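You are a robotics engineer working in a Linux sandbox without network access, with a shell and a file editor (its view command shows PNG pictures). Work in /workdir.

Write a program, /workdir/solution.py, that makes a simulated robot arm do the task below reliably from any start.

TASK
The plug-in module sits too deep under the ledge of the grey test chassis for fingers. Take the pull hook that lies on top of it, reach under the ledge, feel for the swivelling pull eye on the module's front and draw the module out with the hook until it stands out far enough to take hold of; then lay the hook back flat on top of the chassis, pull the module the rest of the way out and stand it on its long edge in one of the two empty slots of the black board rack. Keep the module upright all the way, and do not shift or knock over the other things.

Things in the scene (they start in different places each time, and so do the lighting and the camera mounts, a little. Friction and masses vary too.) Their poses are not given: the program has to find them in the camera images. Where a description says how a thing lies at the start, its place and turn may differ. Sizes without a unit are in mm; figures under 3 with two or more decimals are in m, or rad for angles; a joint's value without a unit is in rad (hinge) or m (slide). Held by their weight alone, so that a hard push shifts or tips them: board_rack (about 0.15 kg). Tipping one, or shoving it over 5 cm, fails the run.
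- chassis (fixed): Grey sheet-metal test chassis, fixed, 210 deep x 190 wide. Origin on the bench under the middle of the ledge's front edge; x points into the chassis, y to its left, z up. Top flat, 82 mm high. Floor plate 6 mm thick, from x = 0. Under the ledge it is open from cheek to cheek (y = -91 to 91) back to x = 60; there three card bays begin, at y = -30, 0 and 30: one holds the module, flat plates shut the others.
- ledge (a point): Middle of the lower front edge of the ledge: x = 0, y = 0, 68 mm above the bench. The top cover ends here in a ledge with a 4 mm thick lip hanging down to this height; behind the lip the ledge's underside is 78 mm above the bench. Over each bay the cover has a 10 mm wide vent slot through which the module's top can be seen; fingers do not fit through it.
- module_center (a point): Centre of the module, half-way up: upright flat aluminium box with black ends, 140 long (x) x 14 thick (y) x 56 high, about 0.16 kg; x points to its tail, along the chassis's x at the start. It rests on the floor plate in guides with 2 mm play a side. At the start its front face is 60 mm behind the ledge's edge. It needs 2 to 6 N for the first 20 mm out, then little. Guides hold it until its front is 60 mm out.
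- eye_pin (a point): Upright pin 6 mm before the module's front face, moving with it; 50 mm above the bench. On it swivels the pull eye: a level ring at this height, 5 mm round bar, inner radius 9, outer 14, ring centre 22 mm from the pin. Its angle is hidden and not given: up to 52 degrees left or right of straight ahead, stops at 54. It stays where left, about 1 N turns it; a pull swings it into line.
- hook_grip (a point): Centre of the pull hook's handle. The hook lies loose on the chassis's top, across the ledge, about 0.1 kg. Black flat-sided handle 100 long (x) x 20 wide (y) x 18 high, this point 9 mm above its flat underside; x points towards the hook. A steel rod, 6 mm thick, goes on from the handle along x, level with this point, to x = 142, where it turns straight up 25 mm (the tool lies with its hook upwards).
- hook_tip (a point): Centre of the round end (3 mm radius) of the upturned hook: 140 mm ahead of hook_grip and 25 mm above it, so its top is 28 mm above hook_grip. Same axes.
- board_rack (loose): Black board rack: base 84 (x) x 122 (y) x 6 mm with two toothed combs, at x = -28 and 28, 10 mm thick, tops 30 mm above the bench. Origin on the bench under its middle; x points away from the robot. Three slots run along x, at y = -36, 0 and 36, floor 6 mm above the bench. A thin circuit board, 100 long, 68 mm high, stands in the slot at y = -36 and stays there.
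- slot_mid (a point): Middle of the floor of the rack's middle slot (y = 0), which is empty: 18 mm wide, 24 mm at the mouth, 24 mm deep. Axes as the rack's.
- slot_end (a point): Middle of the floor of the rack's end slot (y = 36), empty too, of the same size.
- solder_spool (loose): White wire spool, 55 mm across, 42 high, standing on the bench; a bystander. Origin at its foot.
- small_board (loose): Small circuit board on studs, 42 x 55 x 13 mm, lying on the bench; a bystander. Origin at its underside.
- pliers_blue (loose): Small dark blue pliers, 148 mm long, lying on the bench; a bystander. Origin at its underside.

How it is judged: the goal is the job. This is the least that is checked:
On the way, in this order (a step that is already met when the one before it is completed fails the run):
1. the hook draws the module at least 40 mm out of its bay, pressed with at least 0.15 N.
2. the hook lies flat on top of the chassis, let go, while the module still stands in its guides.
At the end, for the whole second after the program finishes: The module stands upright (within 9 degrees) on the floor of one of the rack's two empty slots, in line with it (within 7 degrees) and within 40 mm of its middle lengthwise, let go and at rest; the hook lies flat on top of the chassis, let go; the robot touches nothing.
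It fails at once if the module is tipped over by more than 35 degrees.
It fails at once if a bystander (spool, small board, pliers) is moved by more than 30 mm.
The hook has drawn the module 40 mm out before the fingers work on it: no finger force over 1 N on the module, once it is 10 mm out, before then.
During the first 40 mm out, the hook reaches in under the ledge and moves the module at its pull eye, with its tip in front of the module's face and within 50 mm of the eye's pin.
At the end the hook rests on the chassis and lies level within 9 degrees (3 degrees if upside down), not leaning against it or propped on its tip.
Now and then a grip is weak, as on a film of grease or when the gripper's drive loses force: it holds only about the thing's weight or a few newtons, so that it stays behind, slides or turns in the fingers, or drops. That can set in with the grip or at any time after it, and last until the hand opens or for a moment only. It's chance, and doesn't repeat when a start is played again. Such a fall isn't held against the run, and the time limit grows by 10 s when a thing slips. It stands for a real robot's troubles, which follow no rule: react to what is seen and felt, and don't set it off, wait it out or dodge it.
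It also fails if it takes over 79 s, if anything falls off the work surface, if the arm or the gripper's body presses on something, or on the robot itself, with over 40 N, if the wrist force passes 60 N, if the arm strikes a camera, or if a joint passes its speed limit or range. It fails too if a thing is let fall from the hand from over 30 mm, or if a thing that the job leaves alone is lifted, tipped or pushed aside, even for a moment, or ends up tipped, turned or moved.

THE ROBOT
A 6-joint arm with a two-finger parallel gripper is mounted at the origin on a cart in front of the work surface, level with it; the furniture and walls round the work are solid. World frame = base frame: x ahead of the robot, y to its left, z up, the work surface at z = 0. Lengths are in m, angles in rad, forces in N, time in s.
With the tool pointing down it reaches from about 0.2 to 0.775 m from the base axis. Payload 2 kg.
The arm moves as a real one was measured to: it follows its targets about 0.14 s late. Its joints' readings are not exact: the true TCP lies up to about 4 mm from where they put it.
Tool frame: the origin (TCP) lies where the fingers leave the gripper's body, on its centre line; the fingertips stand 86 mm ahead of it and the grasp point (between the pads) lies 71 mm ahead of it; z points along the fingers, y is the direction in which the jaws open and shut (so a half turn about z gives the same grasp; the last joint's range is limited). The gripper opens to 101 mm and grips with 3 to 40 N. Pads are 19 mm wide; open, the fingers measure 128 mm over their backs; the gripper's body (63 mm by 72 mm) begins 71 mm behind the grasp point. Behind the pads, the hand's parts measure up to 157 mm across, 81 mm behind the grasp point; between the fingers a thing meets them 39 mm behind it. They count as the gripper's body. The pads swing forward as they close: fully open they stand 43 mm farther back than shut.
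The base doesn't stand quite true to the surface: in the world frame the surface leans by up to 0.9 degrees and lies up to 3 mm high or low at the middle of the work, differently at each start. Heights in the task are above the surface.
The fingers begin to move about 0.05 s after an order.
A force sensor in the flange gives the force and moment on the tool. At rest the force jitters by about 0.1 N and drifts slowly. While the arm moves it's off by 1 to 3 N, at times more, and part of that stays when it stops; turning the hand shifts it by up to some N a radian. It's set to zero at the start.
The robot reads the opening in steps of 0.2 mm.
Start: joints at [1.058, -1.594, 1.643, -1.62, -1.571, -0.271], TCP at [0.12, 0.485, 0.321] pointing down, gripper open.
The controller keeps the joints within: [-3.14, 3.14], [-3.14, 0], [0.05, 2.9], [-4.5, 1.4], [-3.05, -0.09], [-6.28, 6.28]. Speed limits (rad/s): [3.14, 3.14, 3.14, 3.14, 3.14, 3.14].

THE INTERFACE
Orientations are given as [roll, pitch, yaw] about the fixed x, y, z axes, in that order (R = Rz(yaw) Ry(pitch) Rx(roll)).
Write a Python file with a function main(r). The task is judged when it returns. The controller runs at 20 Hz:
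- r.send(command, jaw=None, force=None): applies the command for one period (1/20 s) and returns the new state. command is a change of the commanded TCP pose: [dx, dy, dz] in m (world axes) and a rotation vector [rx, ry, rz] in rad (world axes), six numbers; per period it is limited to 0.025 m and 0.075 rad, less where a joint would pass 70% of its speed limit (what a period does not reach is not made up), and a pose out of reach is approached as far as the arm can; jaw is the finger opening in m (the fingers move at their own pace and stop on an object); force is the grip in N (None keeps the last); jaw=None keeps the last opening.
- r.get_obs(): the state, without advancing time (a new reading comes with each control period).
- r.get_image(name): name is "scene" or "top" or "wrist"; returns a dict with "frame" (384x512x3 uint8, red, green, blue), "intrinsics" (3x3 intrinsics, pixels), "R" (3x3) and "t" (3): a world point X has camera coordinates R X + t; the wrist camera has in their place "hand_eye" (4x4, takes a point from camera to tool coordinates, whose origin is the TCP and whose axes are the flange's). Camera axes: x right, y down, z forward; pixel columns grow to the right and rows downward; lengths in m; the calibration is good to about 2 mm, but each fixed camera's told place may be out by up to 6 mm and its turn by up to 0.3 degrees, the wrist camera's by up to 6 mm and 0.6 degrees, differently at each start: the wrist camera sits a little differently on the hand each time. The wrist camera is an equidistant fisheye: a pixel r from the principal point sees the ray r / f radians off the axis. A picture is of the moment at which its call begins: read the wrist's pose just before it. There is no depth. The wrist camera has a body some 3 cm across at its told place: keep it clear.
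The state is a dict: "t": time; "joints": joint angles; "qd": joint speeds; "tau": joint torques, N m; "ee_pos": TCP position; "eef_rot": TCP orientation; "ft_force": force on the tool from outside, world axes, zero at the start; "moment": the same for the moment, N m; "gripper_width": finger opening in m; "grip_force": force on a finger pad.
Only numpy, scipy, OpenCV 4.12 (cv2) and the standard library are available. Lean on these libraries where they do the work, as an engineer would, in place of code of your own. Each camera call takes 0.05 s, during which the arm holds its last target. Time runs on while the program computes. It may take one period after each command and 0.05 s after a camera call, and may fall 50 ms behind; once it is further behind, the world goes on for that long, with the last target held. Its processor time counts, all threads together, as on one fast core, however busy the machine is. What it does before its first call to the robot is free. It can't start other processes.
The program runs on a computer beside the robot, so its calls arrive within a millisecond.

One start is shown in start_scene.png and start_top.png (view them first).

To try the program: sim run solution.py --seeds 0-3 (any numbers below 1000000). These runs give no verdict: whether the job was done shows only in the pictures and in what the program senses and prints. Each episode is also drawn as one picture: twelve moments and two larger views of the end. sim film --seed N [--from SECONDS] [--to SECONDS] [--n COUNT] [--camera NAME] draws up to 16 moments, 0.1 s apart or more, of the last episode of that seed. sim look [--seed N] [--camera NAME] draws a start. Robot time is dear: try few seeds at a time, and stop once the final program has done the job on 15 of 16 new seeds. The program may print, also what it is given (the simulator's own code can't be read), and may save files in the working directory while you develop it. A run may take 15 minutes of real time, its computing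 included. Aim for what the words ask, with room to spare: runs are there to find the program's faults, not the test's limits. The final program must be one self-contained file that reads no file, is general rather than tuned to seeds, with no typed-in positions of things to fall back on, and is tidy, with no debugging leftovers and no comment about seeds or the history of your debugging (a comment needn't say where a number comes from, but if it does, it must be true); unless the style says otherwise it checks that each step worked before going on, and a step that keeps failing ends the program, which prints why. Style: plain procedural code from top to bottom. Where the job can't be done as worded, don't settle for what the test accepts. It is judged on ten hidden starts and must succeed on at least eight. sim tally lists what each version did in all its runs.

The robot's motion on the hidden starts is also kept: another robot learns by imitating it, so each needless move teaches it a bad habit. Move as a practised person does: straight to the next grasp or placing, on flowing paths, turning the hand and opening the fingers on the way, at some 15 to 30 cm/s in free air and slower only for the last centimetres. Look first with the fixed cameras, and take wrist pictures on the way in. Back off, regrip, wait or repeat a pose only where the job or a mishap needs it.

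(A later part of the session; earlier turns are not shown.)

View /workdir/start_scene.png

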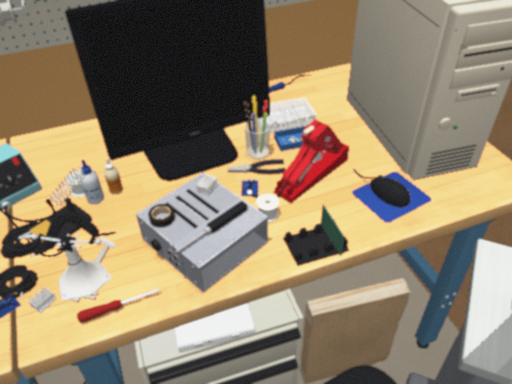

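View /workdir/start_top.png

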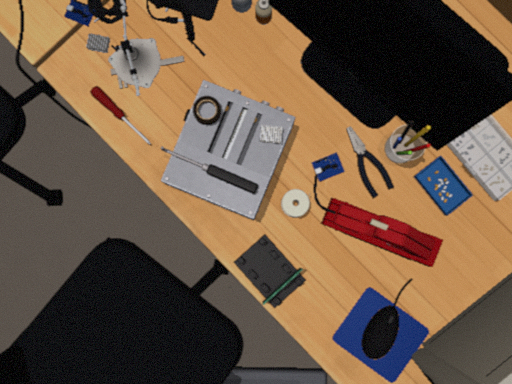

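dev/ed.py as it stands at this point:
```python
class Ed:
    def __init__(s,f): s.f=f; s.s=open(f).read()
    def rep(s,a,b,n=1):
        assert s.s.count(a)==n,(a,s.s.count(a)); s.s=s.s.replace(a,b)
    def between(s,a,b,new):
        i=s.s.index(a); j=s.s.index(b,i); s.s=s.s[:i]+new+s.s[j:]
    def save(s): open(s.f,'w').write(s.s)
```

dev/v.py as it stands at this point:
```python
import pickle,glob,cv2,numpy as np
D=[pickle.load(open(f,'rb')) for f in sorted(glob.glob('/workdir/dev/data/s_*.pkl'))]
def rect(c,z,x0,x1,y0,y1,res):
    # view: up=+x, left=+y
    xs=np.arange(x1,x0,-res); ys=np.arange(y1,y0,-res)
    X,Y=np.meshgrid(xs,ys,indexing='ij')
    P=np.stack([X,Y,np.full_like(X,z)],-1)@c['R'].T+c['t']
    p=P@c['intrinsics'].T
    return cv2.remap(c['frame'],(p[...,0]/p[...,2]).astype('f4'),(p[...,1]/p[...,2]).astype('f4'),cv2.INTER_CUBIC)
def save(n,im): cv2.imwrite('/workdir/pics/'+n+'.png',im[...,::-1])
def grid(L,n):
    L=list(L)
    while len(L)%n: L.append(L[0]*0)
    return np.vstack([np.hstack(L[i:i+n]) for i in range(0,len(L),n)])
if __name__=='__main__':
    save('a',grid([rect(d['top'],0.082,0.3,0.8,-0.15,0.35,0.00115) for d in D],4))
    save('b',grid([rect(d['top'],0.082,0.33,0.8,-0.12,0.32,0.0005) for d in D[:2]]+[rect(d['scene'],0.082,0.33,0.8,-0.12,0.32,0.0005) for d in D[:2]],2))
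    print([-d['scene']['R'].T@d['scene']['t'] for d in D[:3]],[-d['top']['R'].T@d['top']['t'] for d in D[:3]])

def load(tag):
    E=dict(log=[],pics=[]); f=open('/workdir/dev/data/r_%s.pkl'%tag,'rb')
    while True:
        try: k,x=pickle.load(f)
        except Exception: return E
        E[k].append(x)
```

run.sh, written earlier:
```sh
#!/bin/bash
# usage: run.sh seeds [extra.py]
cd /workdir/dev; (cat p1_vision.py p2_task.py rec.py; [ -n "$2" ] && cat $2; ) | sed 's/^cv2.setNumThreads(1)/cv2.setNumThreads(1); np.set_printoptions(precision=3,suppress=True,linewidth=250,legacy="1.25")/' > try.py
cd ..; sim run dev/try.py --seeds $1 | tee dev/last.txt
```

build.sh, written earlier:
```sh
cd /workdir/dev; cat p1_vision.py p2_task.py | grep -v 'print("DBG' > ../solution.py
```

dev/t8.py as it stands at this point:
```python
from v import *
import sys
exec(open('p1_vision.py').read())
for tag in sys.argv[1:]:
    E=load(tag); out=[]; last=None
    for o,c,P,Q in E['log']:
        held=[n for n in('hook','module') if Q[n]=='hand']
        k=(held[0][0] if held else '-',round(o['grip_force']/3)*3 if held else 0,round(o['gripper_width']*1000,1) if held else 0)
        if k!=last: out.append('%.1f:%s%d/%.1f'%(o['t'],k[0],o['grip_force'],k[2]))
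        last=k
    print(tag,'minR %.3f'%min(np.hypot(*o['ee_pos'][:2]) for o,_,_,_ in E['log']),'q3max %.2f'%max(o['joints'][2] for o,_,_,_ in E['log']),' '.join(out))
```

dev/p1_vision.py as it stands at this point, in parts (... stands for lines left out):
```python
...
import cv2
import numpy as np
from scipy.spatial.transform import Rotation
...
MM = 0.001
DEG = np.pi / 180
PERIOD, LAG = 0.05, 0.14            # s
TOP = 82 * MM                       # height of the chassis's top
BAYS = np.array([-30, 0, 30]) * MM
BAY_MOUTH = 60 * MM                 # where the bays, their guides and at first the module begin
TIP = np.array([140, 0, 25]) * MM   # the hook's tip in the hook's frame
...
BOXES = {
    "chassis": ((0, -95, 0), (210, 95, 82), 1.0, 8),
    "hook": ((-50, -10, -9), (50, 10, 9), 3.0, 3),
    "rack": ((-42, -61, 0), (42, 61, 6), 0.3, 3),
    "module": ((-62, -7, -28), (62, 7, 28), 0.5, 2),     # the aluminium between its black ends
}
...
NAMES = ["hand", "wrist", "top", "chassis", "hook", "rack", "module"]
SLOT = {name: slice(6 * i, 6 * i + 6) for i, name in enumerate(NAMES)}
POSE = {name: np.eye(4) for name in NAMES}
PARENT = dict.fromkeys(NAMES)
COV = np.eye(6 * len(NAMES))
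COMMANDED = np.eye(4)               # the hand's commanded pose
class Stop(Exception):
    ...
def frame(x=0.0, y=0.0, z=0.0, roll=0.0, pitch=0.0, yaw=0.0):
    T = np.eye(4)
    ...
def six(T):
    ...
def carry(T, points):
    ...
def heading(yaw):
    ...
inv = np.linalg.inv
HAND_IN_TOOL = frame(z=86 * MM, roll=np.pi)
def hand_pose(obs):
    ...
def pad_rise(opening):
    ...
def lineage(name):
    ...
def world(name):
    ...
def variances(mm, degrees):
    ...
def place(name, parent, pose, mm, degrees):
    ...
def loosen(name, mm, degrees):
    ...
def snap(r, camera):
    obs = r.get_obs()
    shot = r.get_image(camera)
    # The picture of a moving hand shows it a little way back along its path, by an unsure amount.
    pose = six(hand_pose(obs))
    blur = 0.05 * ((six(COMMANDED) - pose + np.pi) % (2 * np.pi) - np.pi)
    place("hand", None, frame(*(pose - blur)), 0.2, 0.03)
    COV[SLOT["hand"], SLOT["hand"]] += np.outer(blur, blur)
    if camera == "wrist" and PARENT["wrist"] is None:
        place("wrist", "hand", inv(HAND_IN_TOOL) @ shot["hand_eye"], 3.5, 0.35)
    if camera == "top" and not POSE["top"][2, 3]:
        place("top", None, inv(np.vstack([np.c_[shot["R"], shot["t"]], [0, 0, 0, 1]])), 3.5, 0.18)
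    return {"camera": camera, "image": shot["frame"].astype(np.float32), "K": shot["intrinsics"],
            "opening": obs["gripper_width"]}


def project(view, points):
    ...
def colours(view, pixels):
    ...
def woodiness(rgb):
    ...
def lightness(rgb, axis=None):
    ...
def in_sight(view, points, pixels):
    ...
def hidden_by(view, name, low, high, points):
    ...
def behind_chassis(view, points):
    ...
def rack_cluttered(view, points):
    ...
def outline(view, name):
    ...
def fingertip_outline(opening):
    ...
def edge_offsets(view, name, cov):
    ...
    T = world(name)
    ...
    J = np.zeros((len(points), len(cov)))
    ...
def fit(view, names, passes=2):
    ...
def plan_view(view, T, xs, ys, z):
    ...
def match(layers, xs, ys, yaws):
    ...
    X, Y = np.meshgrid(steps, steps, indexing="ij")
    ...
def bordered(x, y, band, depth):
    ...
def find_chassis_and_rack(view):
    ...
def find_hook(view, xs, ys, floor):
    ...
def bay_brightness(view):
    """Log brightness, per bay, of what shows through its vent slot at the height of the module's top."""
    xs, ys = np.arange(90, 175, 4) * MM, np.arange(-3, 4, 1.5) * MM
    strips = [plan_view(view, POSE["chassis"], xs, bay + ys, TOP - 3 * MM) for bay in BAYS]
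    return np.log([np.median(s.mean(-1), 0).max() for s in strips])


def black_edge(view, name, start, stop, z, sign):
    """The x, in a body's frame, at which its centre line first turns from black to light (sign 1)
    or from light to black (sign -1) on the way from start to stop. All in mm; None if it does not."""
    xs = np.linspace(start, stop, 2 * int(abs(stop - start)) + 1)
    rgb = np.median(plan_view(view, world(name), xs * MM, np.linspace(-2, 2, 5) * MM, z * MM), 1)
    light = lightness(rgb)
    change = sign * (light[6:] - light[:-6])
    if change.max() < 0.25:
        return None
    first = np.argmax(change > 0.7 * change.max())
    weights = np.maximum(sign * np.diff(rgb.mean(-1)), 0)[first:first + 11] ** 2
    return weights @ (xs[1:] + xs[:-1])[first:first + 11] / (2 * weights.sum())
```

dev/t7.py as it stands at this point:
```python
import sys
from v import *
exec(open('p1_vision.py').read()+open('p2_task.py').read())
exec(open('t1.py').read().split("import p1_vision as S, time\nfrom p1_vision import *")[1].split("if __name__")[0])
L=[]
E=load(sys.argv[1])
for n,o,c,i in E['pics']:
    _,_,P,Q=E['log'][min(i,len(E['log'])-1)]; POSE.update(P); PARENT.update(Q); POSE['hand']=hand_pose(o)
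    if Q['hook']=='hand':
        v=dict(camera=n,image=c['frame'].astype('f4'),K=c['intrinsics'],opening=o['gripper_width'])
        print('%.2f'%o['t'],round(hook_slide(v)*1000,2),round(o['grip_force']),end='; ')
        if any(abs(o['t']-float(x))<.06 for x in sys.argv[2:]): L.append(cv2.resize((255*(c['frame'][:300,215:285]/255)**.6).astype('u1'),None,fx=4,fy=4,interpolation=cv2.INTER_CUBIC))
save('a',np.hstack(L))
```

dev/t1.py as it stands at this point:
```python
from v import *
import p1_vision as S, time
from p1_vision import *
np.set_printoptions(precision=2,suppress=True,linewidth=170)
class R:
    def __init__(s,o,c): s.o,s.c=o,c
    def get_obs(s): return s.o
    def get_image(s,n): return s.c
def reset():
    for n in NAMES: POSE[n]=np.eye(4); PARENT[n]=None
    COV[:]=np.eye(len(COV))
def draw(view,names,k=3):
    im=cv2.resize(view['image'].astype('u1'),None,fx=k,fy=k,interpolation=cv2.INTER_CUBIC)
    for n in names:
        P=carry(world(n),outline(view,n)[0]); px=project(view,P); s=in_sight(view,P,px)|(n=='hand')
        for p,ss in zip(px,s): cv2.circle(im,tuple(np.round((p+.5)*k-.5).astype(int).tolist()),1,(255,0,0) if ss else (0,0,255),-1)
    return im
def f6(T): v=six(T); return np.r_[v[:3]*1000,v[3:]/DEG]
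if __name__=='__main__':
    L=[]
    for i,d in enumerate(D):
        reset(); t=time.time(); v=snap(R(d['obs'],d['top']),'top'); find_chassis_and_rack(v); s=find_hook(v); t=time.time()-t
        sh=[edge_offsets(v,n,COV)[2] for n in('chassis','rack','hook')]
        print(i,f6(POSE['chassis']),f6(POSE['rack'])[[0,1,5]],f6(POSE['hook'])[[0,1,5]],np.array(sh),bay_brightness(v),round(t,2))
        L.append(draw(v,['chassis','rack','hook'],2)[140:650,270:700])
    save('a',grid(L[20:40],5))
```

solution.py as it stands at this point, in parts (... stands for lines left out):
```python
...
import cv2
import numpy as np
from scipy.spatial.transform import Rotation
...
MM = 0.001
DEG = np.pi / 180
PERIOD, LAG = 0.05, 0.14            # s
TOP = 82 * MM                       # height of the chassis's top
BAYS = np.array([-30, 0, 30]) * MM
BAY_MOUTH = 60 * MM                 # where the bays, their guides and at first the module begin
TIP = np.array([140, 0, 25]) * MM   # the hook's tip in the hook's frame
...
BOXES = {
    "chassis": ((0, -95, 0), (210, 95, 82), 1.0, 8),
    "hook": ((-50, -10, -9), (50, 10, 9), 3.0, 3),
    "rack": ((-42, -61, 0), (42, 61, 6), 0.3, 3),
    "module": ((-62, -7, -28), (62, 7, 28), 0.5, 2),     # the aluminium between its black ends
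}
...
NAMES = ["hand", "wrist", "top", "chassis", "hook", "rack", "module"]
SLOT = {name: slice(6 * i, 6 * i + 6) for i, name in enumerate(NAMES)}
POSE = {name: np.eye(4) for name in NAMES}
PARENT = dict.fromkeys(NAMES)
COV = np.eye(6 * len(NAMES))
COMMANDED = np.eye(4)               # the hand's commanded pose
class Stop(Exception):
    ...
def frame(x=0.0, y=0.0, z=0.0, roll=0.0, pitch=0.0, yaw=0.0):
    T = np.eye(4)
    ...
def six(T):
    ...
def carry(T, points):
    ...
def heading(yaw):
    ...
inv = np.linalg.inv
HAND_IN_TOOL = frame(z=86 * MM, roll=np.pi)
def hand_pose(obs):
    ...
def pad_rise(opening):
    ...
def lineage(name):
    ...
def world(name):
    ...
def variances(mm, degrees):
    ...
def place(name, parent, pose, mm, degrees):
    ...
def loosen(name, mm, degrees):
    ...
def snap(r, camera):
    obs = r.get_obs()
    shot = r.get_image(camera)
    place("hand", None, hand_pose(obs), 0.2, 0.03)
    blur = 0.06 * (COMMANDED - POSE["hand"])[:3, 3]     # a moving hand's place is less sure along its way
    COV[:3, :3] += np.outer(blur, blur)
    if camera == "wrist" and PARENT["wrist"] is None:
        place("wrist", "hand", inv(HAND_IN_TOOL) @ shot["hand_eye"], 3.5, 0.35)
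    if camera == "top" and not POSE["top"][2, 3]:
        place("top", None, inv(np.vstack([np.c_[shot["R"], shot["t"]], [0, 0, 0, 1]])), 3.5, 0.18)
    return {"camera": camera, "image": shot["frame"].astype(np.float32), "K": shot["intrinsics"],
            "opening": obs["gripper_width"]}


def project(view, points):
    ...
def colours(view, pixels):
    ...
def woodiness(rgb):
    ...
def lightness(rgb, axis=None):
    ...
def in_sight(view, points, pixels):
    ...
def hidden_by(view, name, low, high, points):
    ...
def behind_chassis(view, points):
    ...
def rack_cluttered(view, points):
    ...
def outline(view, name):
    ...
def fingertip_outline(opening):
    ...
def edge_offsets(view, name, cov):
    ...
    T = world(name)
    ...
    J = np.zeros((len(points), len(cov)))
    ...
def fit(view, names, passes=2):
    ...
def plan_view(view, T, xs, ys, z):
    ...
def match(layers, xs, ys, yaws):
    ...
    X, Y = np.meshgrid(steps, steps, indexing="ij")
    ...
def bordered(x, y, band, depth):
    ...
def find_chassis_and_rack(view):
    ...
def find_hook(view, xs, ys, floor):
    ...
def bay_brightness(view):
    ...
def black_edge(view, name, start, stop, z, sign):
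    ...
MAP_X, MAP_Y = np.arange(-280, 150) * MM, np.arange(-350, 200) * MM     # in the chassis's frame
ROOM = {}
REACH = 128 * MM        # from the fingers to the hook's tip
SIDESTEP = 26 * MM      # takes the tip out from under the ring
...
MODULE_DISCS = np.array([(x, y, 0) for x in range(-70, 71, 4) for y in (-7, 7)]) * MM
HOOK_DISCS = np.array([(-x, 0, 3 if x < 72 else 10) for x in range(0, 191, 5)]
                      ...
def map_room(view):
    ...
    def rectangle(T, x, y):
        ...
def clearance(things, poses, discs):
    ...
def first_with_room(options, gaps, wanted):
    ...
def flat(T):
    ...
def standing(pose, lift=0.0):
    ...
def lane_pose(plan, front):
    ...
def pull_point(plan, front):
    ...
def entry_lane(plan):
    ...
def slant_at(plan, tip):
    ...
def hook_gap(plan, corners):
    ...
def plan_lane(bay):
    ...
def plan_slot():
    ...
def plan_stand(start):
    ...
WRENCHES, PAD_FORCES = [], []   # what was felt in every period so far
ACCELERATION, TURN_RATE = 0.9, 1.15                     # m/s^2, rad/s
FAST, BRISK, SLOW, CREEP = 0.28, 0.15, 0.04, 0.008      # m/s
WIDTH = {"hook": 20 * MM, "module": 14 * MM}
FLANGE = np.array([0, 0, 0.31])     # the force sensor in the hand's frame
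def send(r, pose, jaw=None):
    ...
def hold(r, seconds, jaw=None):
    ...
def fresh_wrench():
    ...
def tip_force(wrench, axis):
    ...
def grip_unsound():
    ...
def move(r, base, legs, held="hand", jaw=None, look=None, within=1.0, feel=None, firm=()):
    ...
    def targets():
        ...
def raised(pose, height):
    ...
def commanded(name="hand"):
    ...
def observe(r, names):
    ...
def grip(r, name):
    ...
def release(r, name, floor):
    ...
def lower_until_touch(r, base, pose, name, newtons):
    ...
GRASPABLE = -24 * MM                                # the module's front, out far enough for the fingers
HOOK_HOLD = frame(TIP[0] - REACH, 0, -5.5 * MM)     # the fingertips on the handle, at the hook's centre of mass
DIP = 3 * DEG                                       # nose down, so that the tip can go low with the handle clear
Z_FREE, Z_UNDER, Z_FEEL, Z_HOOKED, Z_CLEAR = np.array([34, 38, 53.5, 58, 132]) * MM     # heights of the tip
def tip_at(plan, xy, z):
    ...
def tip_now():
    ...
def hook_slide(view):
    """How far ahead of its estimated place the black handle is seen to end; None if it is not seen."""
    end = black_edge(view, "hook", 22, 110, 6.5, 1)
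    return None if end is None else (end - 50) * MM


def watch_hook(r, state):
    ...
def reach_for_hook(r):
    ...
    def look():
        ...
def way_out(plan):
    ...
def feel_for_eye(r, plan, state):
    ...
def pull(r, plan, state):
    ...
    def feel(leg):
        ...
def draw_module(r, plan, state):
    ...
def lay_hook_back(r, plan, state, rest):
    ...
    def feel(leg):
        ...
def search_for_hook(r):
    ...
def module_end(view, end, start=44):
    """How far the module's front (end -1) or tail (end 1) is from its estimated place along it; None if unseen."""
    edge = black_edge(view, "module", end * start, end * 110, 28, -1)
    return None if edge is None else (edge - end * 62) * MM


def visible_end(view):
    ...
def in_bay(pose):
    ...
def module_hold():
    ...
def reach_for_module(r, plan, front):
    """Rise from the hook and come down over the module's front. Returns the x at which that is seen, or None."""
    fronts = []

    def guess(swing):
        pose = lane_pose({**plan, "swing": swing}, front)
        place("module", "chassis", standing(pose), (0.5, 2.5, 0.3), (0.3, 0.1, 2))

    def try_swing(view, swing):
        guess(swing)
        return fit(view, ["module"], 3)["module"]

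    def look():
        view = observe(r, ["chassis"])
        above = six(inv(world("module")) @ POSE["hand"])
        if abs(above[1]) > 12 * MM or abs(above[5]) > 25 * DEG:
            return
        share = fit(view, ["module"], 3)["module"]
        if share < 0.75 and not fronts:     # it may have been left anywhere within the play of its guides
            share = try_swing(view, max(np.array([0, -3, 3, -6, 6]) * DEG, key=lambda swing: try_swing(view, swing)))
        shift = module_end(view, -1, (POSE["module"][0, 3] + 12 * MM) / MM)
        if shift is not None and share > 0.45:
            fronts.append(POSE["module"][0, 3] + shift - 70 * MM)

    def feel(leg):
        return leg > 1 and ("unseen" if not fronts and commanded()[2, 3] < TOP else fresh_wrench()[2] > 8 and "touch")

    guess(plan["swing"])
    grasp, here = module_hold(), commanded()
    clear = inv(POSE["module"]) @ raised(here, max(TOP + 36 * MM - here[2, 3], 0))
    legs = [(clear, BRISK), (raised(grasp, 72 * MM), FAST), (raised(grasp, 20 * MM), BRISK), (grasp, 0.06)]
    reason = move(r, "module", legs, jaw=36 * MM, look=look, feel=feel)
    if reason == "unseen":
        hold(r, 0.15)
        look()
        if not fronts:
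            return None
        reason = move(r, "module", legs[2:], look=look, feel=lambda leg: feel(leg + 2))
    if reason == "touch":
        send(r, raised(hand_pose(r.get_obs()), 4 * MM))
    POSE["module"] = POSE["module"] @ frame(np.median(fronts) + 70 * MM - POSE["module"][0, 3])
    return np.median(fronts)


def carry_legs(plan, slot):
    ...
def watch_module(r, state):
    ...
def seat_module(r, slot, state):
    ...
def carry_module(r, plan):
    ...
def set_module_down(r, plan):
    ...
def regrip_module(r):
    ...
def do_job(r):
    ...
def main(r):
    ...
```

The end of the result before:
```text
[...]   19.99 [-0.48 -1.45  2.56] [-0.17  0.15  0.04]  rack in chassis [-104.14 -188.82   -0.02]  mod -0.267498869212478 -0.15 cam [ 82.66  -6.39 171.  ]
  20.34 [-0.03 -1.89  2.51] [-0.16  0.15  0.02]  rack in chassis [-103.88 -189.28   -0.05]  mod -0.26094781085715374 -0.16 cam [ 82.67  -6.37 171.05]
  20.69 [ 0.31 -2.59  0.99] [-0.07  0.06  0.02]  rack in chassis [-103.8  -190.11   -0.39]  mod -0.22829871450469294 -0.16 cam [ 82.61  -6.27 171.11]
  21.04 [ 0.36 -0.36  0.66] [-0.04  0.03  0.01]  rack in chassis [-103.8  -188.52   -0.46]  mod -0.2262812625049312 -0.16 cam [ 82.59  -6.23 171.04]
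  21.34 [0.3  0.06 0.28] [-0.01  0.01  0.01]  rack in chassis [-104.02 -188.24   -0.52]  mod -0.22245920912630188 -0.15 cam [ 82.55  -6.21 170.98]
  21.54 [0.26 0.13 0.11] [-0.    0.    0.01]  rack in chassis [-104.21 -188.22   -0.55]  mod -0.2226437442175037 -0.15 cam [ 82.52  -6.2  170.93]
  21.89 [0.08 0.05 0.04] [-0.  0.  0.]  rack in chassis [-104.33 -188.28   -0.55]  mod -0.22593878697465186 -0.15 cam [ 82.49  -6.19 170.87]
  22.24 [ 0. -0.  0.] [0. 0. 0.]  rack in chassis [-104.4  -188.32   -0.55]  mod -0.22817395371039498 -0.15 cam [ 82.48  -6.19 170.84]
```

```bash
cd /workdir/dev && python3 - <<'E'
from ed import Ed
e=Ed('p1_vision.py')
e.between('    # The picture of a moving hand','    if camera == "wrist" and PARENT','''    place("hand", None, hand_pose(obs), 0.2, 0.03)
    # A moving hand's picture is blurred, which makes it less sure along the path.
    blur = 0.07 * ((six(COMMANDED) - six(POSE["hand"]) + np.pi) % (2 * np.pi) - np.pi)
    COV[SLOT["hand"], SLOT["hand"]] += np.outer(blur, blur)
''')
e.save()
E
sh build.sh; cd ..; awk 'length>120' solution.py; sim run solution.py --seeds 200-203; sim run solution.py --seeds 204-207; sim tally | tail -1
```

```text
seed 200: ran (31.88 s, 0.18 s of it while the program computed)
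  peaks (forces smoothed over 0.04 s; joint_speed as a share of its limit): {'wrist_N': 12.33, 'joint_speed': 0.44}
  printed:
    Taking a new grip on the hook (weak).
    The module stands in the rack's end slot and the hook lies on the chassis.
seed 201: ran (24.04 s, 0.14 s of it while the program computed)
  peaks (forces smoothed over 0.04 s; joint_speed as a share of its limit): {'wrist_N': 9.39, 'joint_speed': 0.46}
  printed:
    The module stands in the rack's end slot and the hook lies on the chassis.
seed 202: ran (28.33 s, 0.13 s of it while the program computed)
  peaks (forces smoothed over 0.04 s; joint_speed as a share of its limit): {'wrist_N': 7.07, 'joint_speed': 0.42}
  printed:
    Taking a new grip on the hook (weak).
    The module stands in the rack's end slot and the hook lies on the chassis.
seed 203: ran (22.16 s, 0.11 s of it while the program computed)
  peaks (forces smoothed over 0.04 s; joint_speed as a share of its limit): {'wrist_N': 11.81, 'joint_speed': 0.47}
  printed:
    The module stands in the rack's end slot and the hook lies on the chassis.
seed 200 drawn, picture: /workdir/pics/film_93_200.png
seed 201 drawn, picture: /workdir/pics/film_93_201.png
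seed 202 drawn, picture: /workdir/pics/film_93_202.png
seed 203 drawn, picture: /workdir/pics/film_93_203.png
4 run
seed 204: ran (20.79 s, 0.14 s of it while the program computed)
  peaks (forces smoothed over 0.04 s; joint_speed as a share of its limit): {'wrist_N': 42.25, 'joint_speed': 0.46}
  printed:
    Taking a new grip on the module (slipped).
    Stopped: the hand has run into something
seed 205: ran (22.81 s, 0.11 s of it while the program computed)
  peaks (forces smoothed over 0.04 s; joint_speed as a share of its limit): {'wrist_N': 10.17, 'joint_speed': 0.45}
  printed:
    The module stands in the rack's end slot and the hook lies on the chassis.
seed 206: ran (21.38 s, 0.08 s of it while the program computed)
  peaks (forces smoothed over 0.04 s; joint_speed as a share of its limit): {'wrist_N': 20.42, 'joint_speed': 0.46}
  printed:
    The module caught in the slot's mouth; trying again.
    The module caught in the slot's mouth; trying again.
    The module caught in the slot's mouth; trying again.
    Stopped: the module does not go into the slot
seed 207: ran (24.32 s, 0.17 s of it while the program computed)
  peaks (forces smoothed over 0.04 s; joint_speed as a share of its limit): {'wrist_N': 5.65, 'joint_speed': 0.45}
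  printed:
    Taking a new grip on the hook (weak).
    The module stands in the rack's end slot and the hook lies on the chassis.
seed 204 drawn, picture: /workdir/pics/film_97_204.png
seed 205 drawn, picture: /workdir/pics/film_97_205.png
seed 206 drawn, picture: /workdir/pics/film_97_206.png
seed 207 drawn, picture: /workdir/pics/film_97_207.png
4 run
version 30, solution.py as it stands: 8 runs, on seeds 200-207; peak wrist force 42 N, highest fall 1 mm, largest shift of a thing to be left alone 0 mm
```

```bash
cd /workdir/dev; ./run.sh 204,206 | grep -v "DBG slide" | cut -c1-200
```

View /workdir/pics/film_97_204.png

View /workdir/pics/film_97_206.png

```text
seed 204: ran (33.17 s, 0.17 s of it while the program computed)
  peaks (forces smoothed over 0.04 s; joint_speed as a share of its limit): {'wrist_N': 40.46, 'joint_speed': 0.46}
  printed:
    REC 22357
    DBG plan {'bay': 0.0, 'swing': 0.0, 'drawn': -0.044, 'pivot': 0, 'slant': 0.0, 'entry': 1, 'exit': 1} 0.04700000000000001
    DBG lay None 8.3167 [ 42.886  95.343 122.446]
    DBG laid None 0.00020592801080108103 8.7167
    Taking a new grip on the hook (weak).
    DBG touch 12.9667 [-0.012  0.019] [-0.021  0.006]
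    DBG pull None 15.9167 1.9339080749980218
    DBG lay None 19.0667 [ 42.798  95.226 116.69 ]
    DBG laid None 0.0003896201008133389 19.4667
    DBG module 21.3167 1.0 -0.02197614916344729 [26.262 -0.8   33.96   0.147  0.001 21.181]
    DBG module 21.6667 0.9782608695652174 0.0002904926819457998 [26.355 -0.823 33.933  1.833 -0.055 22.083]
    DBG carry 23.5667 1 0.009828823255389339 [0.92  1.    0.708] [-65.53  268.066  73.315  -0.448   0.563  89.859]
    Taking a new grip on the module (slipped).
    DBG regrip 26.6167 False 1 0.011906606201339641 {'chassis': 0.8837209302325582, 'module': 0.9485714285714286} [-81.053 -87.113  27.91    2.97    0.673 258.892]
    DBG carry 28.1667 1 0.0002970522356845038 [0.75  1.    0.652] [-46.686 185.697  73.064   0.473   0.102 335.373]
    DBG carry 28.5167 1 0.00031583657686534396 [0.82  1.    0.652] [-54.233 160.807  90.195  -0.583   0.311 208.386]
    DBG carry 28.8667 1 0.0003477900082044485 [0.947 1.    0.652] [-35.337 102.956  90.202  -0.354   0.232  97.832]
    DBG carry 29.2167 1 0.0003899205854090653 [1.    1.    0.663] [-10.346  43.968  87.127   0.151   0.068  11.715]
    DBG carry 29.5667 1 0.0004222572115988683 [1.    1.    0.674] [-6.855 34.866 65.304  0.092  0.925  0.307]
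    DBG carry 29.7667 1 0.00046133464414386085 [1.    1.    0.674] [-6.735 34.83  62.129 -0.022  0.524  0.357]
    DBG carry 30.1167 1 0.000510250935324656 [1.    1.    0.674] [-7.139 35.96  51.761 -0.159  0.332  0.151]
    DBG carry 30.4667 1 0.0005243679332011482 [1.    1.    0.674] [-7.122 35.969 38.21  -0.131  0.514  0.067]
    DBG seat 30.8167 [-0.102 -0.029  0.458 -0.047  0.33  -0.003]
    DBG end {'rack': 1.0, 'module': 0.8846153846153846} 0.03607126303872829 -0.02676562615824183 0.0017645619319011133 31.8167
    The module stands in the rack's end slot and the hook lies on the chassis.
seed 206: ran (23.11 s, 0.16 s of it while the program computed)
  peaks (forces smoothed over 0.04 s; joint_speed as a share of its limit): {'wrist_N': 12.22, 'joint_speed': 0.46}
  printed:
    REC 8650
    DBG plan {'bay': 0.0, 'swing': 0.0, 'drawn': -0.044, 'pivot': 0, 'slant': 0.0, 'entry': 1, 'exit': 1} 0.04700000000000001
    DBG touch 7.6083 [-0.013  0.009] [-0.022 -0.004]
    DBG pull None 10.5083 1.983379499710137
    DBG lay None 13.5083 [ 60.592 110.516 116.66 ]
    DBG laid None -6.268309338305755e-05 13.9083
    DBG module 15.9083 1.0 0.0006385244638379604 [ 26.569  -0.177  33.886  -0.02   -0.045 -18.656]
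    DBG module 16.1083 1.0 0.0003883327266246397 [ 26.73   -0.232  33.846  -0.037  -0.072 -20.124]
    DBG module 16.4583 1.0 0.00032708542793768915 [ 26.771  -0.423  33.815   1.166  -0.096 -24.486]
    DBG carry 18.2083 1 -8.00569224277865e-05 [0.956 1.    1.   ] [-67.317 219.324  51.316  -0.406   1.156  77.615]
    DBG carry 18.5583 1 -6.151061454816187e-05 [0.935 1.    1.   ] [-65.514 181.095  69.508   0.301   0.381  62.863]
    DBG carry 18.9083 1 -5.471116362373607e-05 [1. 1. 1.] [-56.809 111.639  70.141  -0.097   0.645  36.999]
    DBG carry 19.2583 1 -1.4144794706687947e-05 [1. 1. 1.] [-16.109  56.161  70.197  -0.554   1.029  10.439]
    DBG carry 19.5583 1 -3.6951436271806413e-05 [1. 1. 1.] [-0.368 34.622 64.181 -0.454  0.873  0.512]
    DBG carry 19.7583 1 -3.465540760539909e-05 [1. 1. 1.] [ 0.098 34.196 62.481 -0.481  0.461  0.608]
    DBG carry 20.1083 1 -3.3169587651649124e-05 [1. 1. 1.] [-0.031 35.887 52.079 -0.26   0.357  0.402]
    DBG carry 20.4583 1 -1.527283386571554e-05 [1. 1. 1.] [-0.181 35.94  38.46  -0.33   0.525  0.449]
    DBG seat 20.7583 [ 0.07  -0.012  1.171 -0.098 -0.224  0.17 ]
    DBG end {'rack': 1.0, 'module': 1.0} 0.03616144955079828 -0.15673881191176794 0.00018586041519751717 21.7583
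    The module stands in the rack's end slot and the hook lies on the chassis.
seed 204 drawn, picture: /workdir/pics/film_99_204.png
seed 206 drawn, picture: /workdir/pics/film_99_206.png
2 run
```

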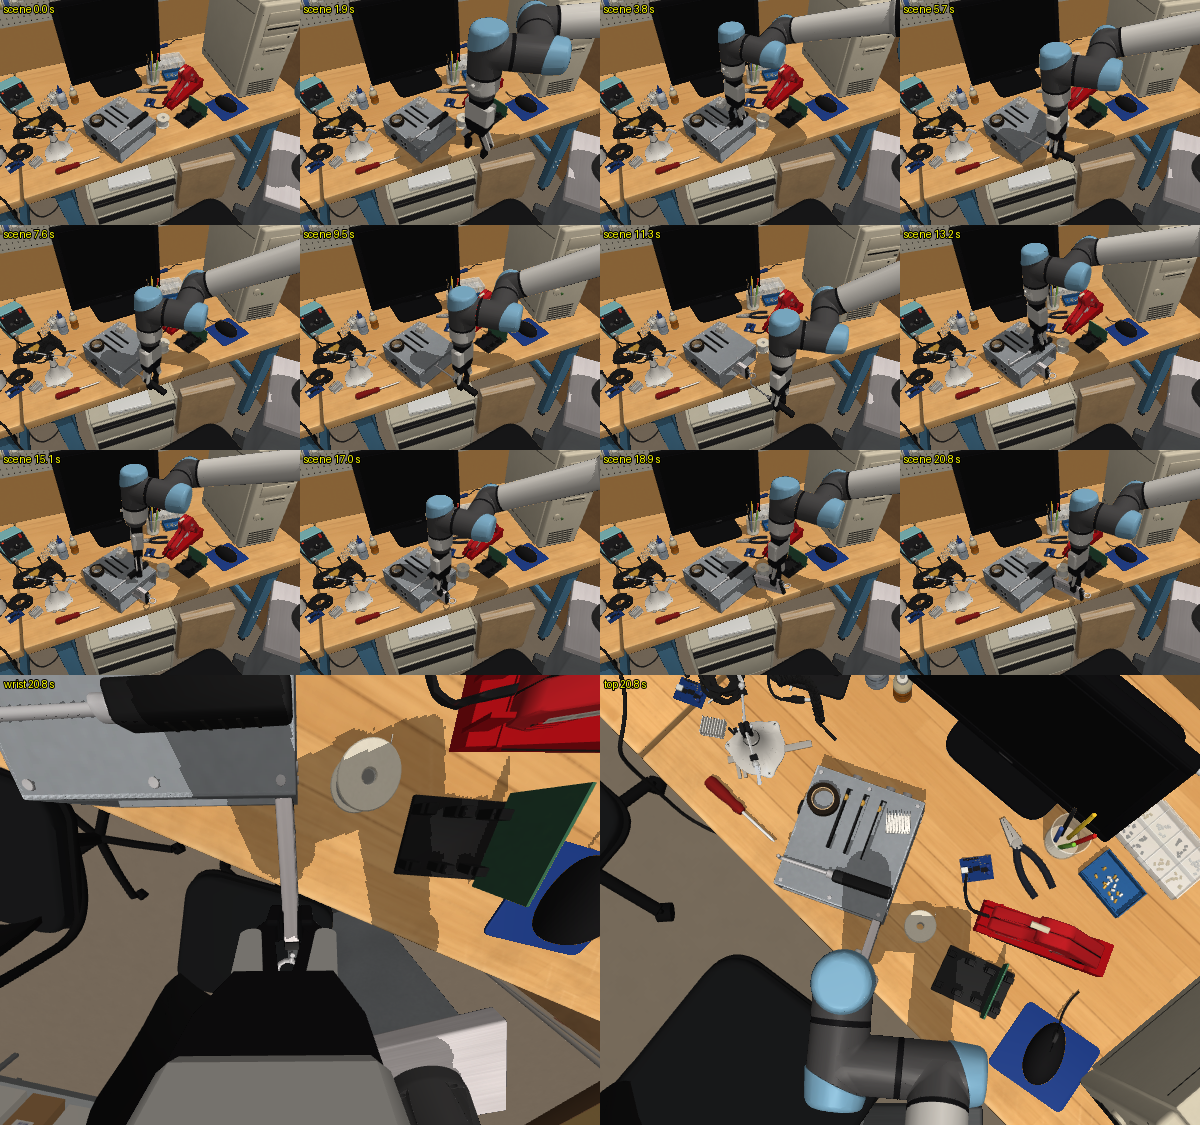

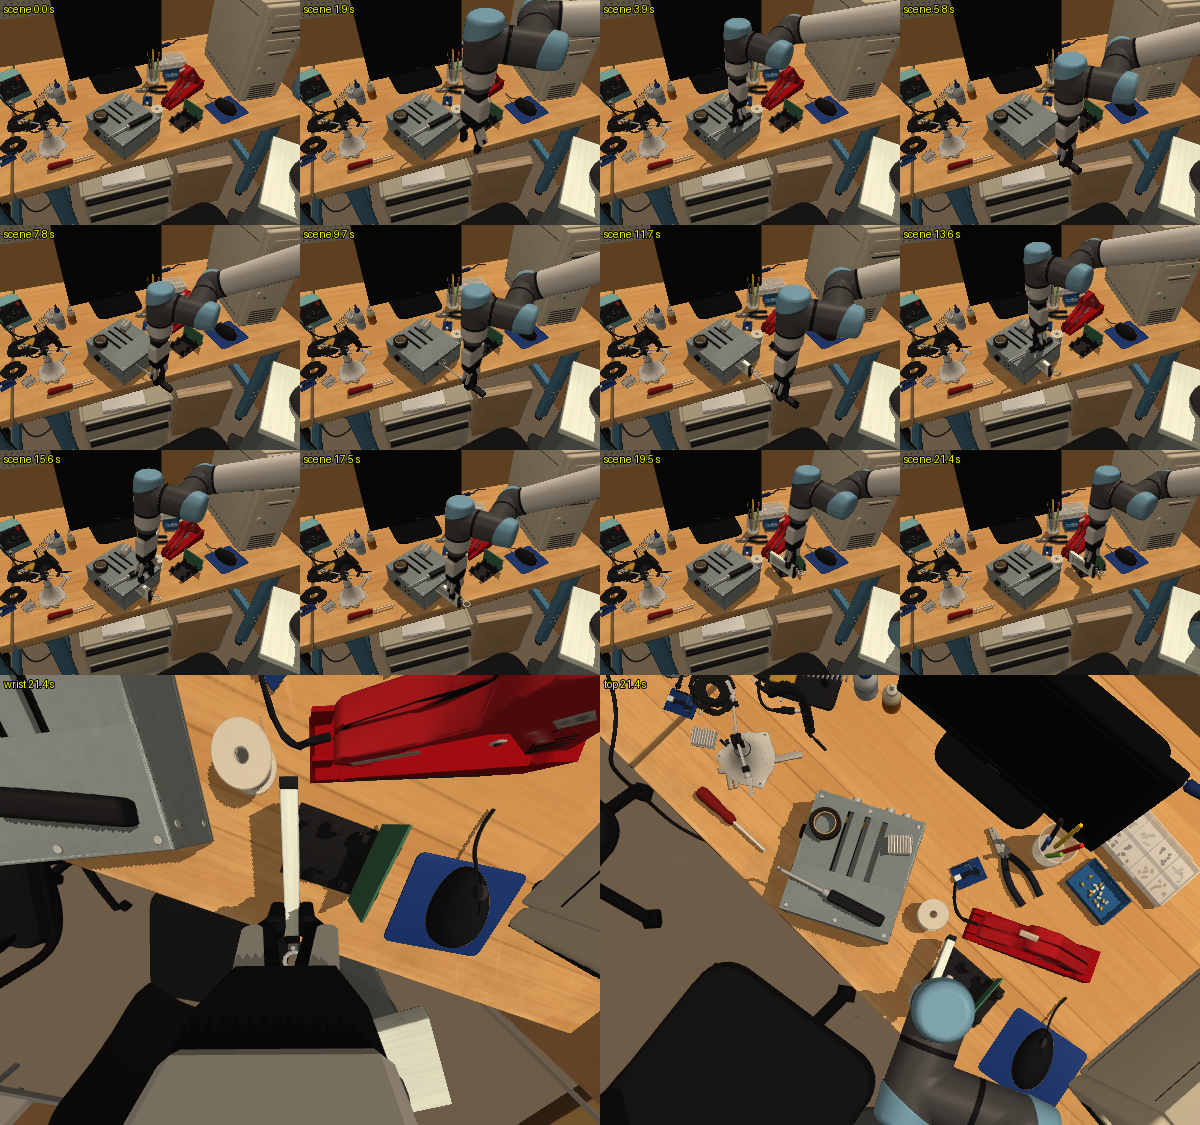

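```bash
cd /workdir/dev; cat > t12.py <<'E'
import sys
from v import *
exec(open('p1_vision.py').read()+open('p2_task.py').read())
exec(open('t1.py').read().split("import p1_vision as S, time\nfrom p1_vision import *")[1].split("if __name__")[0])
E=load('8650'); n,o,c,i=E['pics'][0]; rng=np.random.default_rng(0); L=[]
_m=match
def match(*a):
    b=_m(*a); print('   match',np.array(b)*[1,1e3,1e3,57.3]); return b
for k in range(6):
    reset(); COMMANDED[:]=hand_pose(o); cc=dict(c); cc['frame']=np.clip(c['frame']+rng.normal(0,2.0*(k>0),c['frame'].shape),0,255).astype('u1')
    v=snap(R(o,cc),'top'); find_chassis_and_rack(v); print(f6(POSE['rack']),edge_offsets(v,'rack',COV)[2]); L.append(draw(v,['rack'],6)[1500:2200,1750:2550])
print(f6(E['log'][-1][2]['rack']))
for n,o,c,i in E['pics']:
    P=E['log'][min(i,len(E['log'])-1)][2]
    if o['t']>17 or n=='top': print(o['t'],f6(P['rack']))
E=load('22357')
for n,o,c,i in E['pics']:
    if 21.2<o['t']<21.7:
        _,_,P,Q=E['log'][i]; POSE.update(P); PARENT.update(Q); POSE['hand']=hand_pose(o)
        v=dict(camera=n,image=c['frame'].astype('f4'),K=c['intrinsics'],opening=o['gripper_width'])
        xs=np.arange(-38,-110,-2.); print(np.median(plan_view(v,world('module'),xs*MM,np.linspace(-2,2,5)*MM,.028),1).mean(-1).round())
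        L.append(draw(v,['module'],4)[500:1200,650:1450])
save('a',grid(L[:1]+L[-2:],3))
E
python3 t12.py
```

View /workdir/pics/a.png

```text
   match [  0.87 684.    84.   -20.  ]
   match [  1. 488. -84. -24.]
[ -32.19 -222.82   -0.01    0.      0.     -4.41] 0.9722222222222222
   match [  0.87 684.    84.   -20.  ]
   match [  1. 488. -84. -24.]
[ -32.45 -222.83   -0.01    0.      0.     -4.44] 0.9814814814814815
   match [  0.87 684.    84.   -20.  ]
   match [  1. 488. -84. -24.]
[ -32.71 -222.72   -0.01    0.      0.     -4.48] 0.9722222222222222
   match [  0.87 684.    84.   -20.  ]
   match [  1. 488. -84. -24.]
[ -32.28 -222.83   -0.01    0.      0.     -4.42] 0.9722222222222222
   match [  0.87 684.    84.   -20.  ]
   match [  1. 488. -84. -24.]
[ -32.25 -222.83   -0.01    0.      0.     -4.45] 0.9722222222222222
   match [  0.87 684.    84.   -20.  ]
   match [  0.99 488.   -84.   -24.  ]
[ -32.25 -222.69   -0.01    0.      0.     -4.43] 0.9537037037037037
[ -30.72 -224.04   -0.47    0.01   -0.03   -4.32]
0.0 [ -32.21 -222.79   -0.01    0.      0.     -4.43]
17.1083 [ -31.41 -224.31    0.06    0.01   -0.     -4.3 ]
17.4583 [ -31.87 -224.51    0.04    0.01   -0.     -4.28]
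17.8083 [ -31.18 -225.5    -0.28   -0.01   -0.02   -4.28]
18.1583 [ -31.02 -225.52   -0.27   -0.     -0.03   -4.28]
18.5083 [ -31.03 -225.67   -0.28   -0.     -0.03   -4.28]
18.8583 [ -30.9  -225.08   -0.31    0.01   -0.03   -4.3 ]
19.2083 [ -31.35 -225.32   -0.36    0.     -0.03   -4.31]
19.5083 [ -30.92 -224.1    -0.34    0.01   -0.03   -4.31]
19.7083 [ -30.82 -224.02   -0.35    0.01   -0.03   -4.3 ]
20.0583 [ -30.77 -224.05   -0.35    0.01   -0.03   -4.31]
20.4083 [ -30.69 -224.12   -0.35    0.01   -0.03   -4.32]
21.7083 [ -30.72 -224.04   -0.47    0.01   -0.03   -4.32]
[247. 247. 247. 247. 247. 247. 247. 247. 247. 247. 247. 252. 118.  83.  86.  81. 119. 138. 252. 238. 217. 230. 240. 145.  45.  44.  45.  45.  43.  84. 176. 237. 229.
  76.  45.  45.]
[191. 248. 247. 247. 247. 247. 247. 247. 247. 247. 247. 251. 135.  82.  83.  78. 102. 143. 247. 236. 229. 237. 226.  66.  45.  46.  45.  45.  46. 127. 204. 238. 162.
  41.  45.  45.]
```

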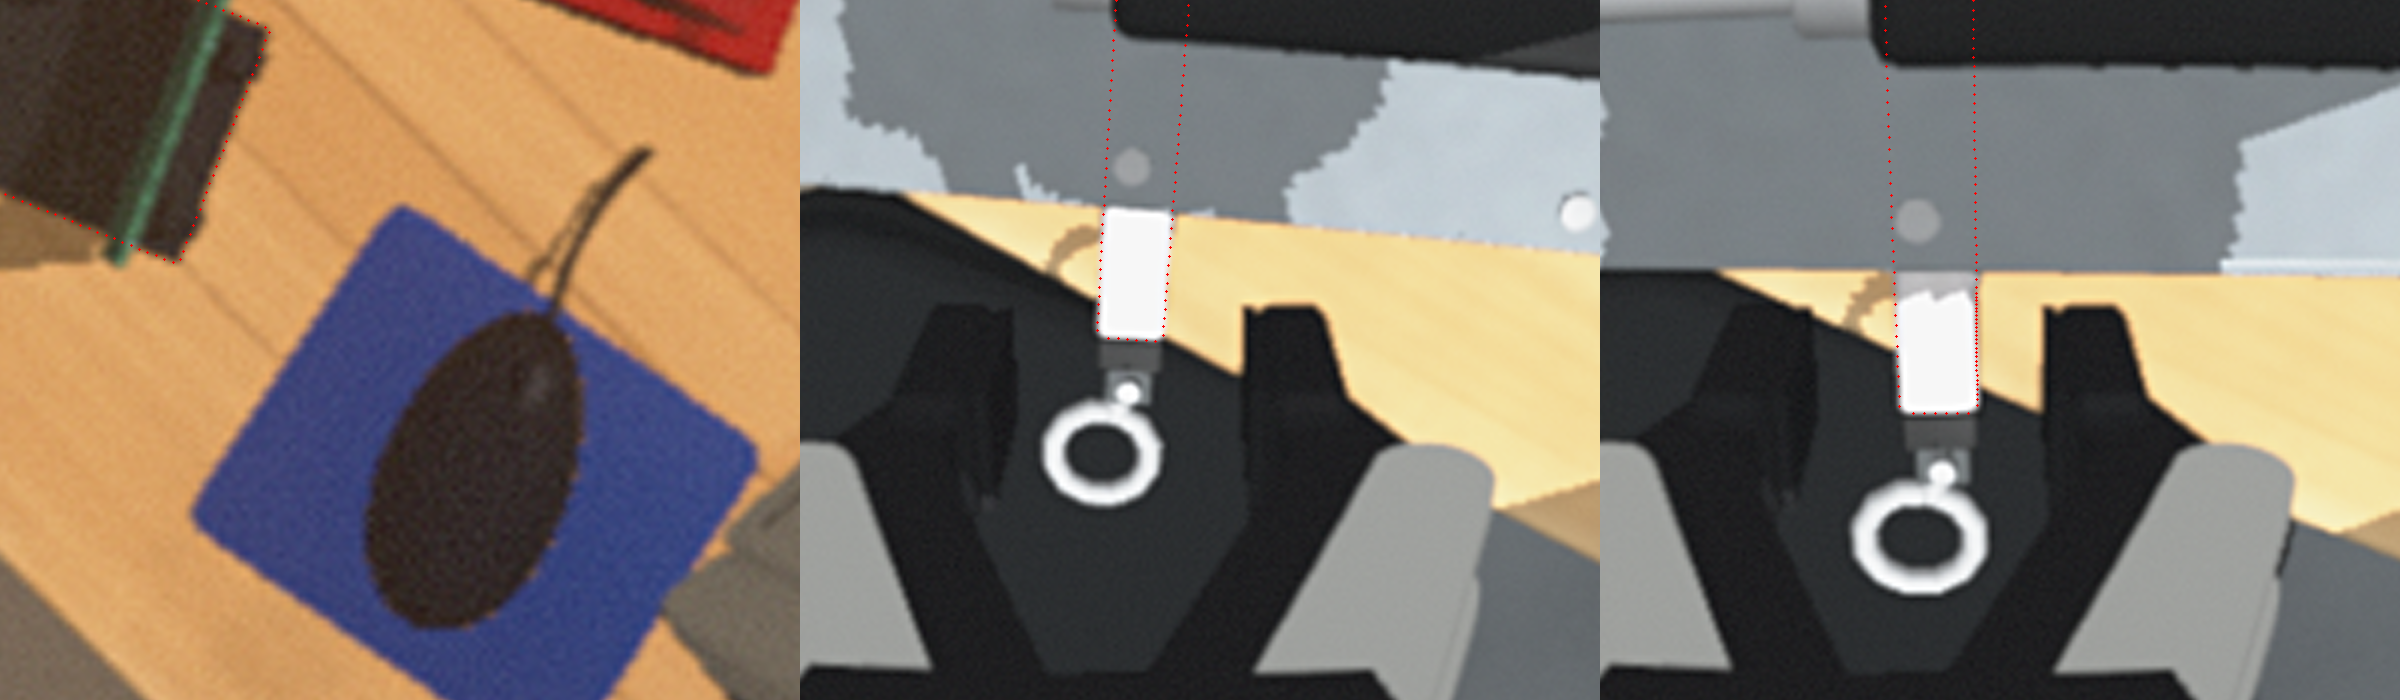

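```bash
cd /workdir/dev; python3 - <<'E'
from ed import Ed
e=Ed('p1_vision.py')
i=e.s.index('def black_edge')
e.s=e.s[:i]+'''def black_edge(view, name, start, expected, z, sign):
    """How far along x from its expected place a body's centre line turns from black to light (sign 1) or from
    light to black (sign -1), going outwards from start. Places are in mm; None if there is no such edge."""
    xs = np.sign(expected) * np.arange(start, 110, 0.5)
    rgb = np.median(plan_view(view, world(name), xs * MM, np.linspace(-2, 2, 5) * MM, z * MM), 1)
    light = lightness(rgb)
    change = sign * (light[6:] - light[:-6])
    if change.max() < 0.25:
        return None
    best = np.argmax((change >= 0.25) * change / (1 + ((xs[3:-3] - expected) / 8) ** 2))
    near = slice(max(best - 3, 0), best + 9)
    weights = np.maximum(sign * np.diff(rgb.mean(-1)), 0)[near] ** 2
    return (weights @ (xs[1:] + xs[:-1])[near] / (2 * weights.sum()) - expected) * MM
'''
e.save()
e=Ed('p2_task.py')
e.rep('''    end = black_edge(view, "hook", 22, 110, 6.5, 1)
    return None if end is None else (end - 50) * MM
''','''    return black_edge(view, "hook", 22, 50, 6.5, 1)
''')
e.rep('''    edge = black_edge(view, "module", end * start, end * 110, 28, -1)
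    return None if edge is None else (edge - end * 62) * MM
''','''    return black_edge(view, "module", start, end * 62, 28, -1)
''')
e.rep('''    POSE["module"] = POSE["module"] @ frame(np.median(fronts) + 70 * MM - POSE["module"][0, 3])
    return np.median(fronts)
''','''    seen = min(fronts, key=lambda x: abs(x - front))
    POSE["module"] = POSE["module"] @ frame(seen + 70 * MM - POSE["module"][0, 3])
    return seen
''')
e.save()
E
cat > w3.py <<'E'
_st = {}
_send = _Rec.send
DUR = {"8650": (0.2, 9), "5034": (1.0, 1.35)}
def _s(s, c, jaw=None, force=None):
    t = s.r.get_obs()["t"]; tag = s.f.name.split("_")[-1][:-4]
    if PARENT["module"] == "hand" and not _st.get("done"):
        t0 = _st.setdefault("t0", t)
        if jaw: _st["done"] = 1
        elif DUR[tag][0] < t - t0 < DUR[tag][1]: force = 3
    o = dict(_send(s, c, jaw, force)); o["grip_force"] = 35.0
    return o
_Rec.send = _s
E
cp data/r_8650.pkl data/r_ok206.pkl; cp data/r_5034.pkl data/r_ok100.pkl; ./run.sh 100,206 w3.py | grep -v "DBG slide" | cut -c1-200
```

```text
seed 100: ran (27.29 s, 0.09 s of it while the program computed)
  peaks (forces smoothed over 0.04 s; joint_speed as a share of its limit): {'wrist_N': 34.75, 'joint_speed': 0.44}
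  printed:
    REC 5034
    DBG plan {'bay': -0.03, 'swing': 0.0, 'drawn': -0.044, 'pivot': 0, 'slant': 0.0, 'entry': 1, 'exit': 1} 0.037000000000000005
    DBG touch 8.0917 [-0.013  0.006] [-0.02  -0.009]
    DBG pull None 11.0417 1.8857079592400026
    DBG lay None 14.3917 [ 10.249 102.319 116.69 ]
    DBG laid None -7.931113401634349e-05 14.7917
    DBG module 16.6417 0.9791666666666666 0.00037639510388856937 [ 26.148 -29.298  33.987   0.744   0.025 -52.685]
    DBG module 17.0417 0.9354838709677419 0.0004160499124284201 [ 26.286 -29.612  33.917   1.539  -0.006 -52.19 ]
    DBG module 17.3917 1.0 0.0002629023117773528 [ 26.32  -29.584  33.858   3.052  -0.03  -47.904]
    DBG carry 19.1417 1 -0.0034467680654404306 [0.979 0.982 0.612] [-72.657 201.757  49.472  -0.379   1.251  42.736]
    DBG carry 19.4917 1 -0.006638650389125338 [0.896 0.982 0.644] [-72.817 167.722  69.206   0.193  -0.054  33.667]
    Taking a new grip on the module (slipped).
    DBG regrip 21.1917 False 1 0.00013592809997913947 {'chassis': 1.0, 'module': 1.0} [ -77.537 -103.011   28.065   -0.103    1.246  -16.884]
    DBG carry 22.3917 1 0.00018717049530275886 [1.    1.    0.663] [-66.082 128.995  29.52    0.775   2.253  24.529]
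    DBG carry 22.7417 1 0.0001945183168195328 [0.925 1.    0.713] [-62.421 125.369  62.621   0.287   0.149  23.039]
    DBG carry 23.0917 1 0.00020618155239417036 [0.878 1.    0.722] [-27.981  76.776  70.058  -0.274   0.396   9.864]
    DBG carry 23.4417 1 0.00020185091775941545 [0.9   1.    0.663] [-0.959 35.625 65.826 -0.201  0.271  0.616]
    DBG carry 23.6917 1 0.000187244721703685 [0.875 1.    0.663] [ 0.077 34.309 62.687 -0.023  0.502  0.98 ]
    DBG carry 23.8917 1 0.00019455096876819767 [0.875 1.    0.663] [ 0.078 34.953 62.236  0.155  0.171  1.216]
    DBG carry 24.2417 1 0.00020752712208603442 [0.872 1.    0.652] [-0.058 35.975 51.99   0.097  0.255  0.55 ]
    DBG carry 24.5917 1 0.0002039717862599062 [0.892 1.    0.663] [-0.075 35.965 38.149  0.113  0.578  0.267]
    DBG seat 24.9417 [-0.128 -0.019  0.4    0.012  0.419  0.064]
    DBG end {'rack': 1.0, 'module': 0.8723404255319149} 0.03581030083991399 0.18107138303404724 0.001477339203924231 25.9417
    The module stands in the rack's end slot and the hook lies on the chassis.
seed 206: ran (27.27 s, 0.12 s of it while the program computed)
  peaks (forces smoothed over 0.04 s; joint_speed as a share of its limit): {'wrist_N': 12.65, 'joint_speed': 0.46}
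  printed:
    REC 8650
    DBG plan {'bay': 0.0, 'swing': 0.0, 'drawn': -0.044, 'pivot': 0, 'slant': 0.0, 'entry': 1, 'exit': 1} 0.04700000000000001
    DBG touch 7.5667 [-0.013  0.009] [-0.022 -0.004]
    DBG pull None 10.4667 2.0890315289355335
    DBG lay None 13.4667 [ 60.519 110.601 116.676]
    DBG laid None -9.889025786710448e-05 13.8667
    DBG module 15.8667 1.0 0.0006012913437047303 [ 26.568  -0.238  33.889   0.238  -0.035 -19.484]
    DBG module 16.0667 1.0 0.00037230184150553215 [ 26.733  -0.32   33.856  -0.179  -0.057 -21.151]
    DBG module 16.4167 1.0 0.00035113073563009325 [ 26.789  -0.472  33.827   0.166  -0.091 -23.995]
    DBG carry 18.1667 1 -0.004587579342104178 [1.    1.    0.735] [-67.086 219.339  51.694  -0.407   1.21   77.962]
    DBG carry 18.5167 1 -0.008166308083052748 [0.978 1.    0.667] [-65.422 181.088  69.798   0.232   0.229  63.473]
    Taking a new grip on the module (slipped).
    DBG regrip 21.1167 False 1 0.00010379000034314601 {'chassis': 0.9117647058823529, 'module': 1.0} [-76.083 -81.744  28.01    1.205   0.972 -38.388]
    DBG carry 22.7167 1 0.0006570138047290967 [0.878 0.939 0.682] [-56.495 136.833  62.994   0.436   0.264  35.947]
    DBG carry 23.0667 1 0.0006946127591790301 [0.897 0.882 0.67 ] [-50.767 103.737  70.28   -0.172   0.444  17.596]
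    DBG carry 23.4167 1 0.0006210995514976148 [0.975 1.    0.67 ] [-10.671  49.991  69.875  -0.213   0.564   3.567]
    DBG carry 23.6667 1 0.000648219598608378 [0.975 1.    0.682] [-0.193 35.082 64.009 -0.355  0.806  0.437]
    DBG carry 23.8667 1 0.0006481852570468902 [1.    1.    0.682] [ 0.326 34.526 62.175 -0.372  0.34   0.742]
    DBG carry 24.2167 1 0.000654064650897297 [1.    1.    0.682] [-0.013 35.82  51.817 -0.157  0.227  0.506]
    DBG carry 24.5667 1 0.0006513793081494371 [1.    1.    0.682] [-0.175 35.947 38.226 -0.081  0.475  0.594]
    DBG seat 24.9167 [-0.099 -0.011  0.485 -0.045  0.252  0.203]
    DBG end {'rack': 0.8974358974358975, 'module': 0.9157303370786517} 0.035957567069950847 -0.1070587678411305 0.002836069113600203 25.9167
    The module stands in the rack's end slot and the hook lies on the chassis.
seed 100 drawn, picture: /workdir/pics/film_101_100.png
seed 206 drawn, picture: /workdir/pics/film_101_206.png
2 run
```

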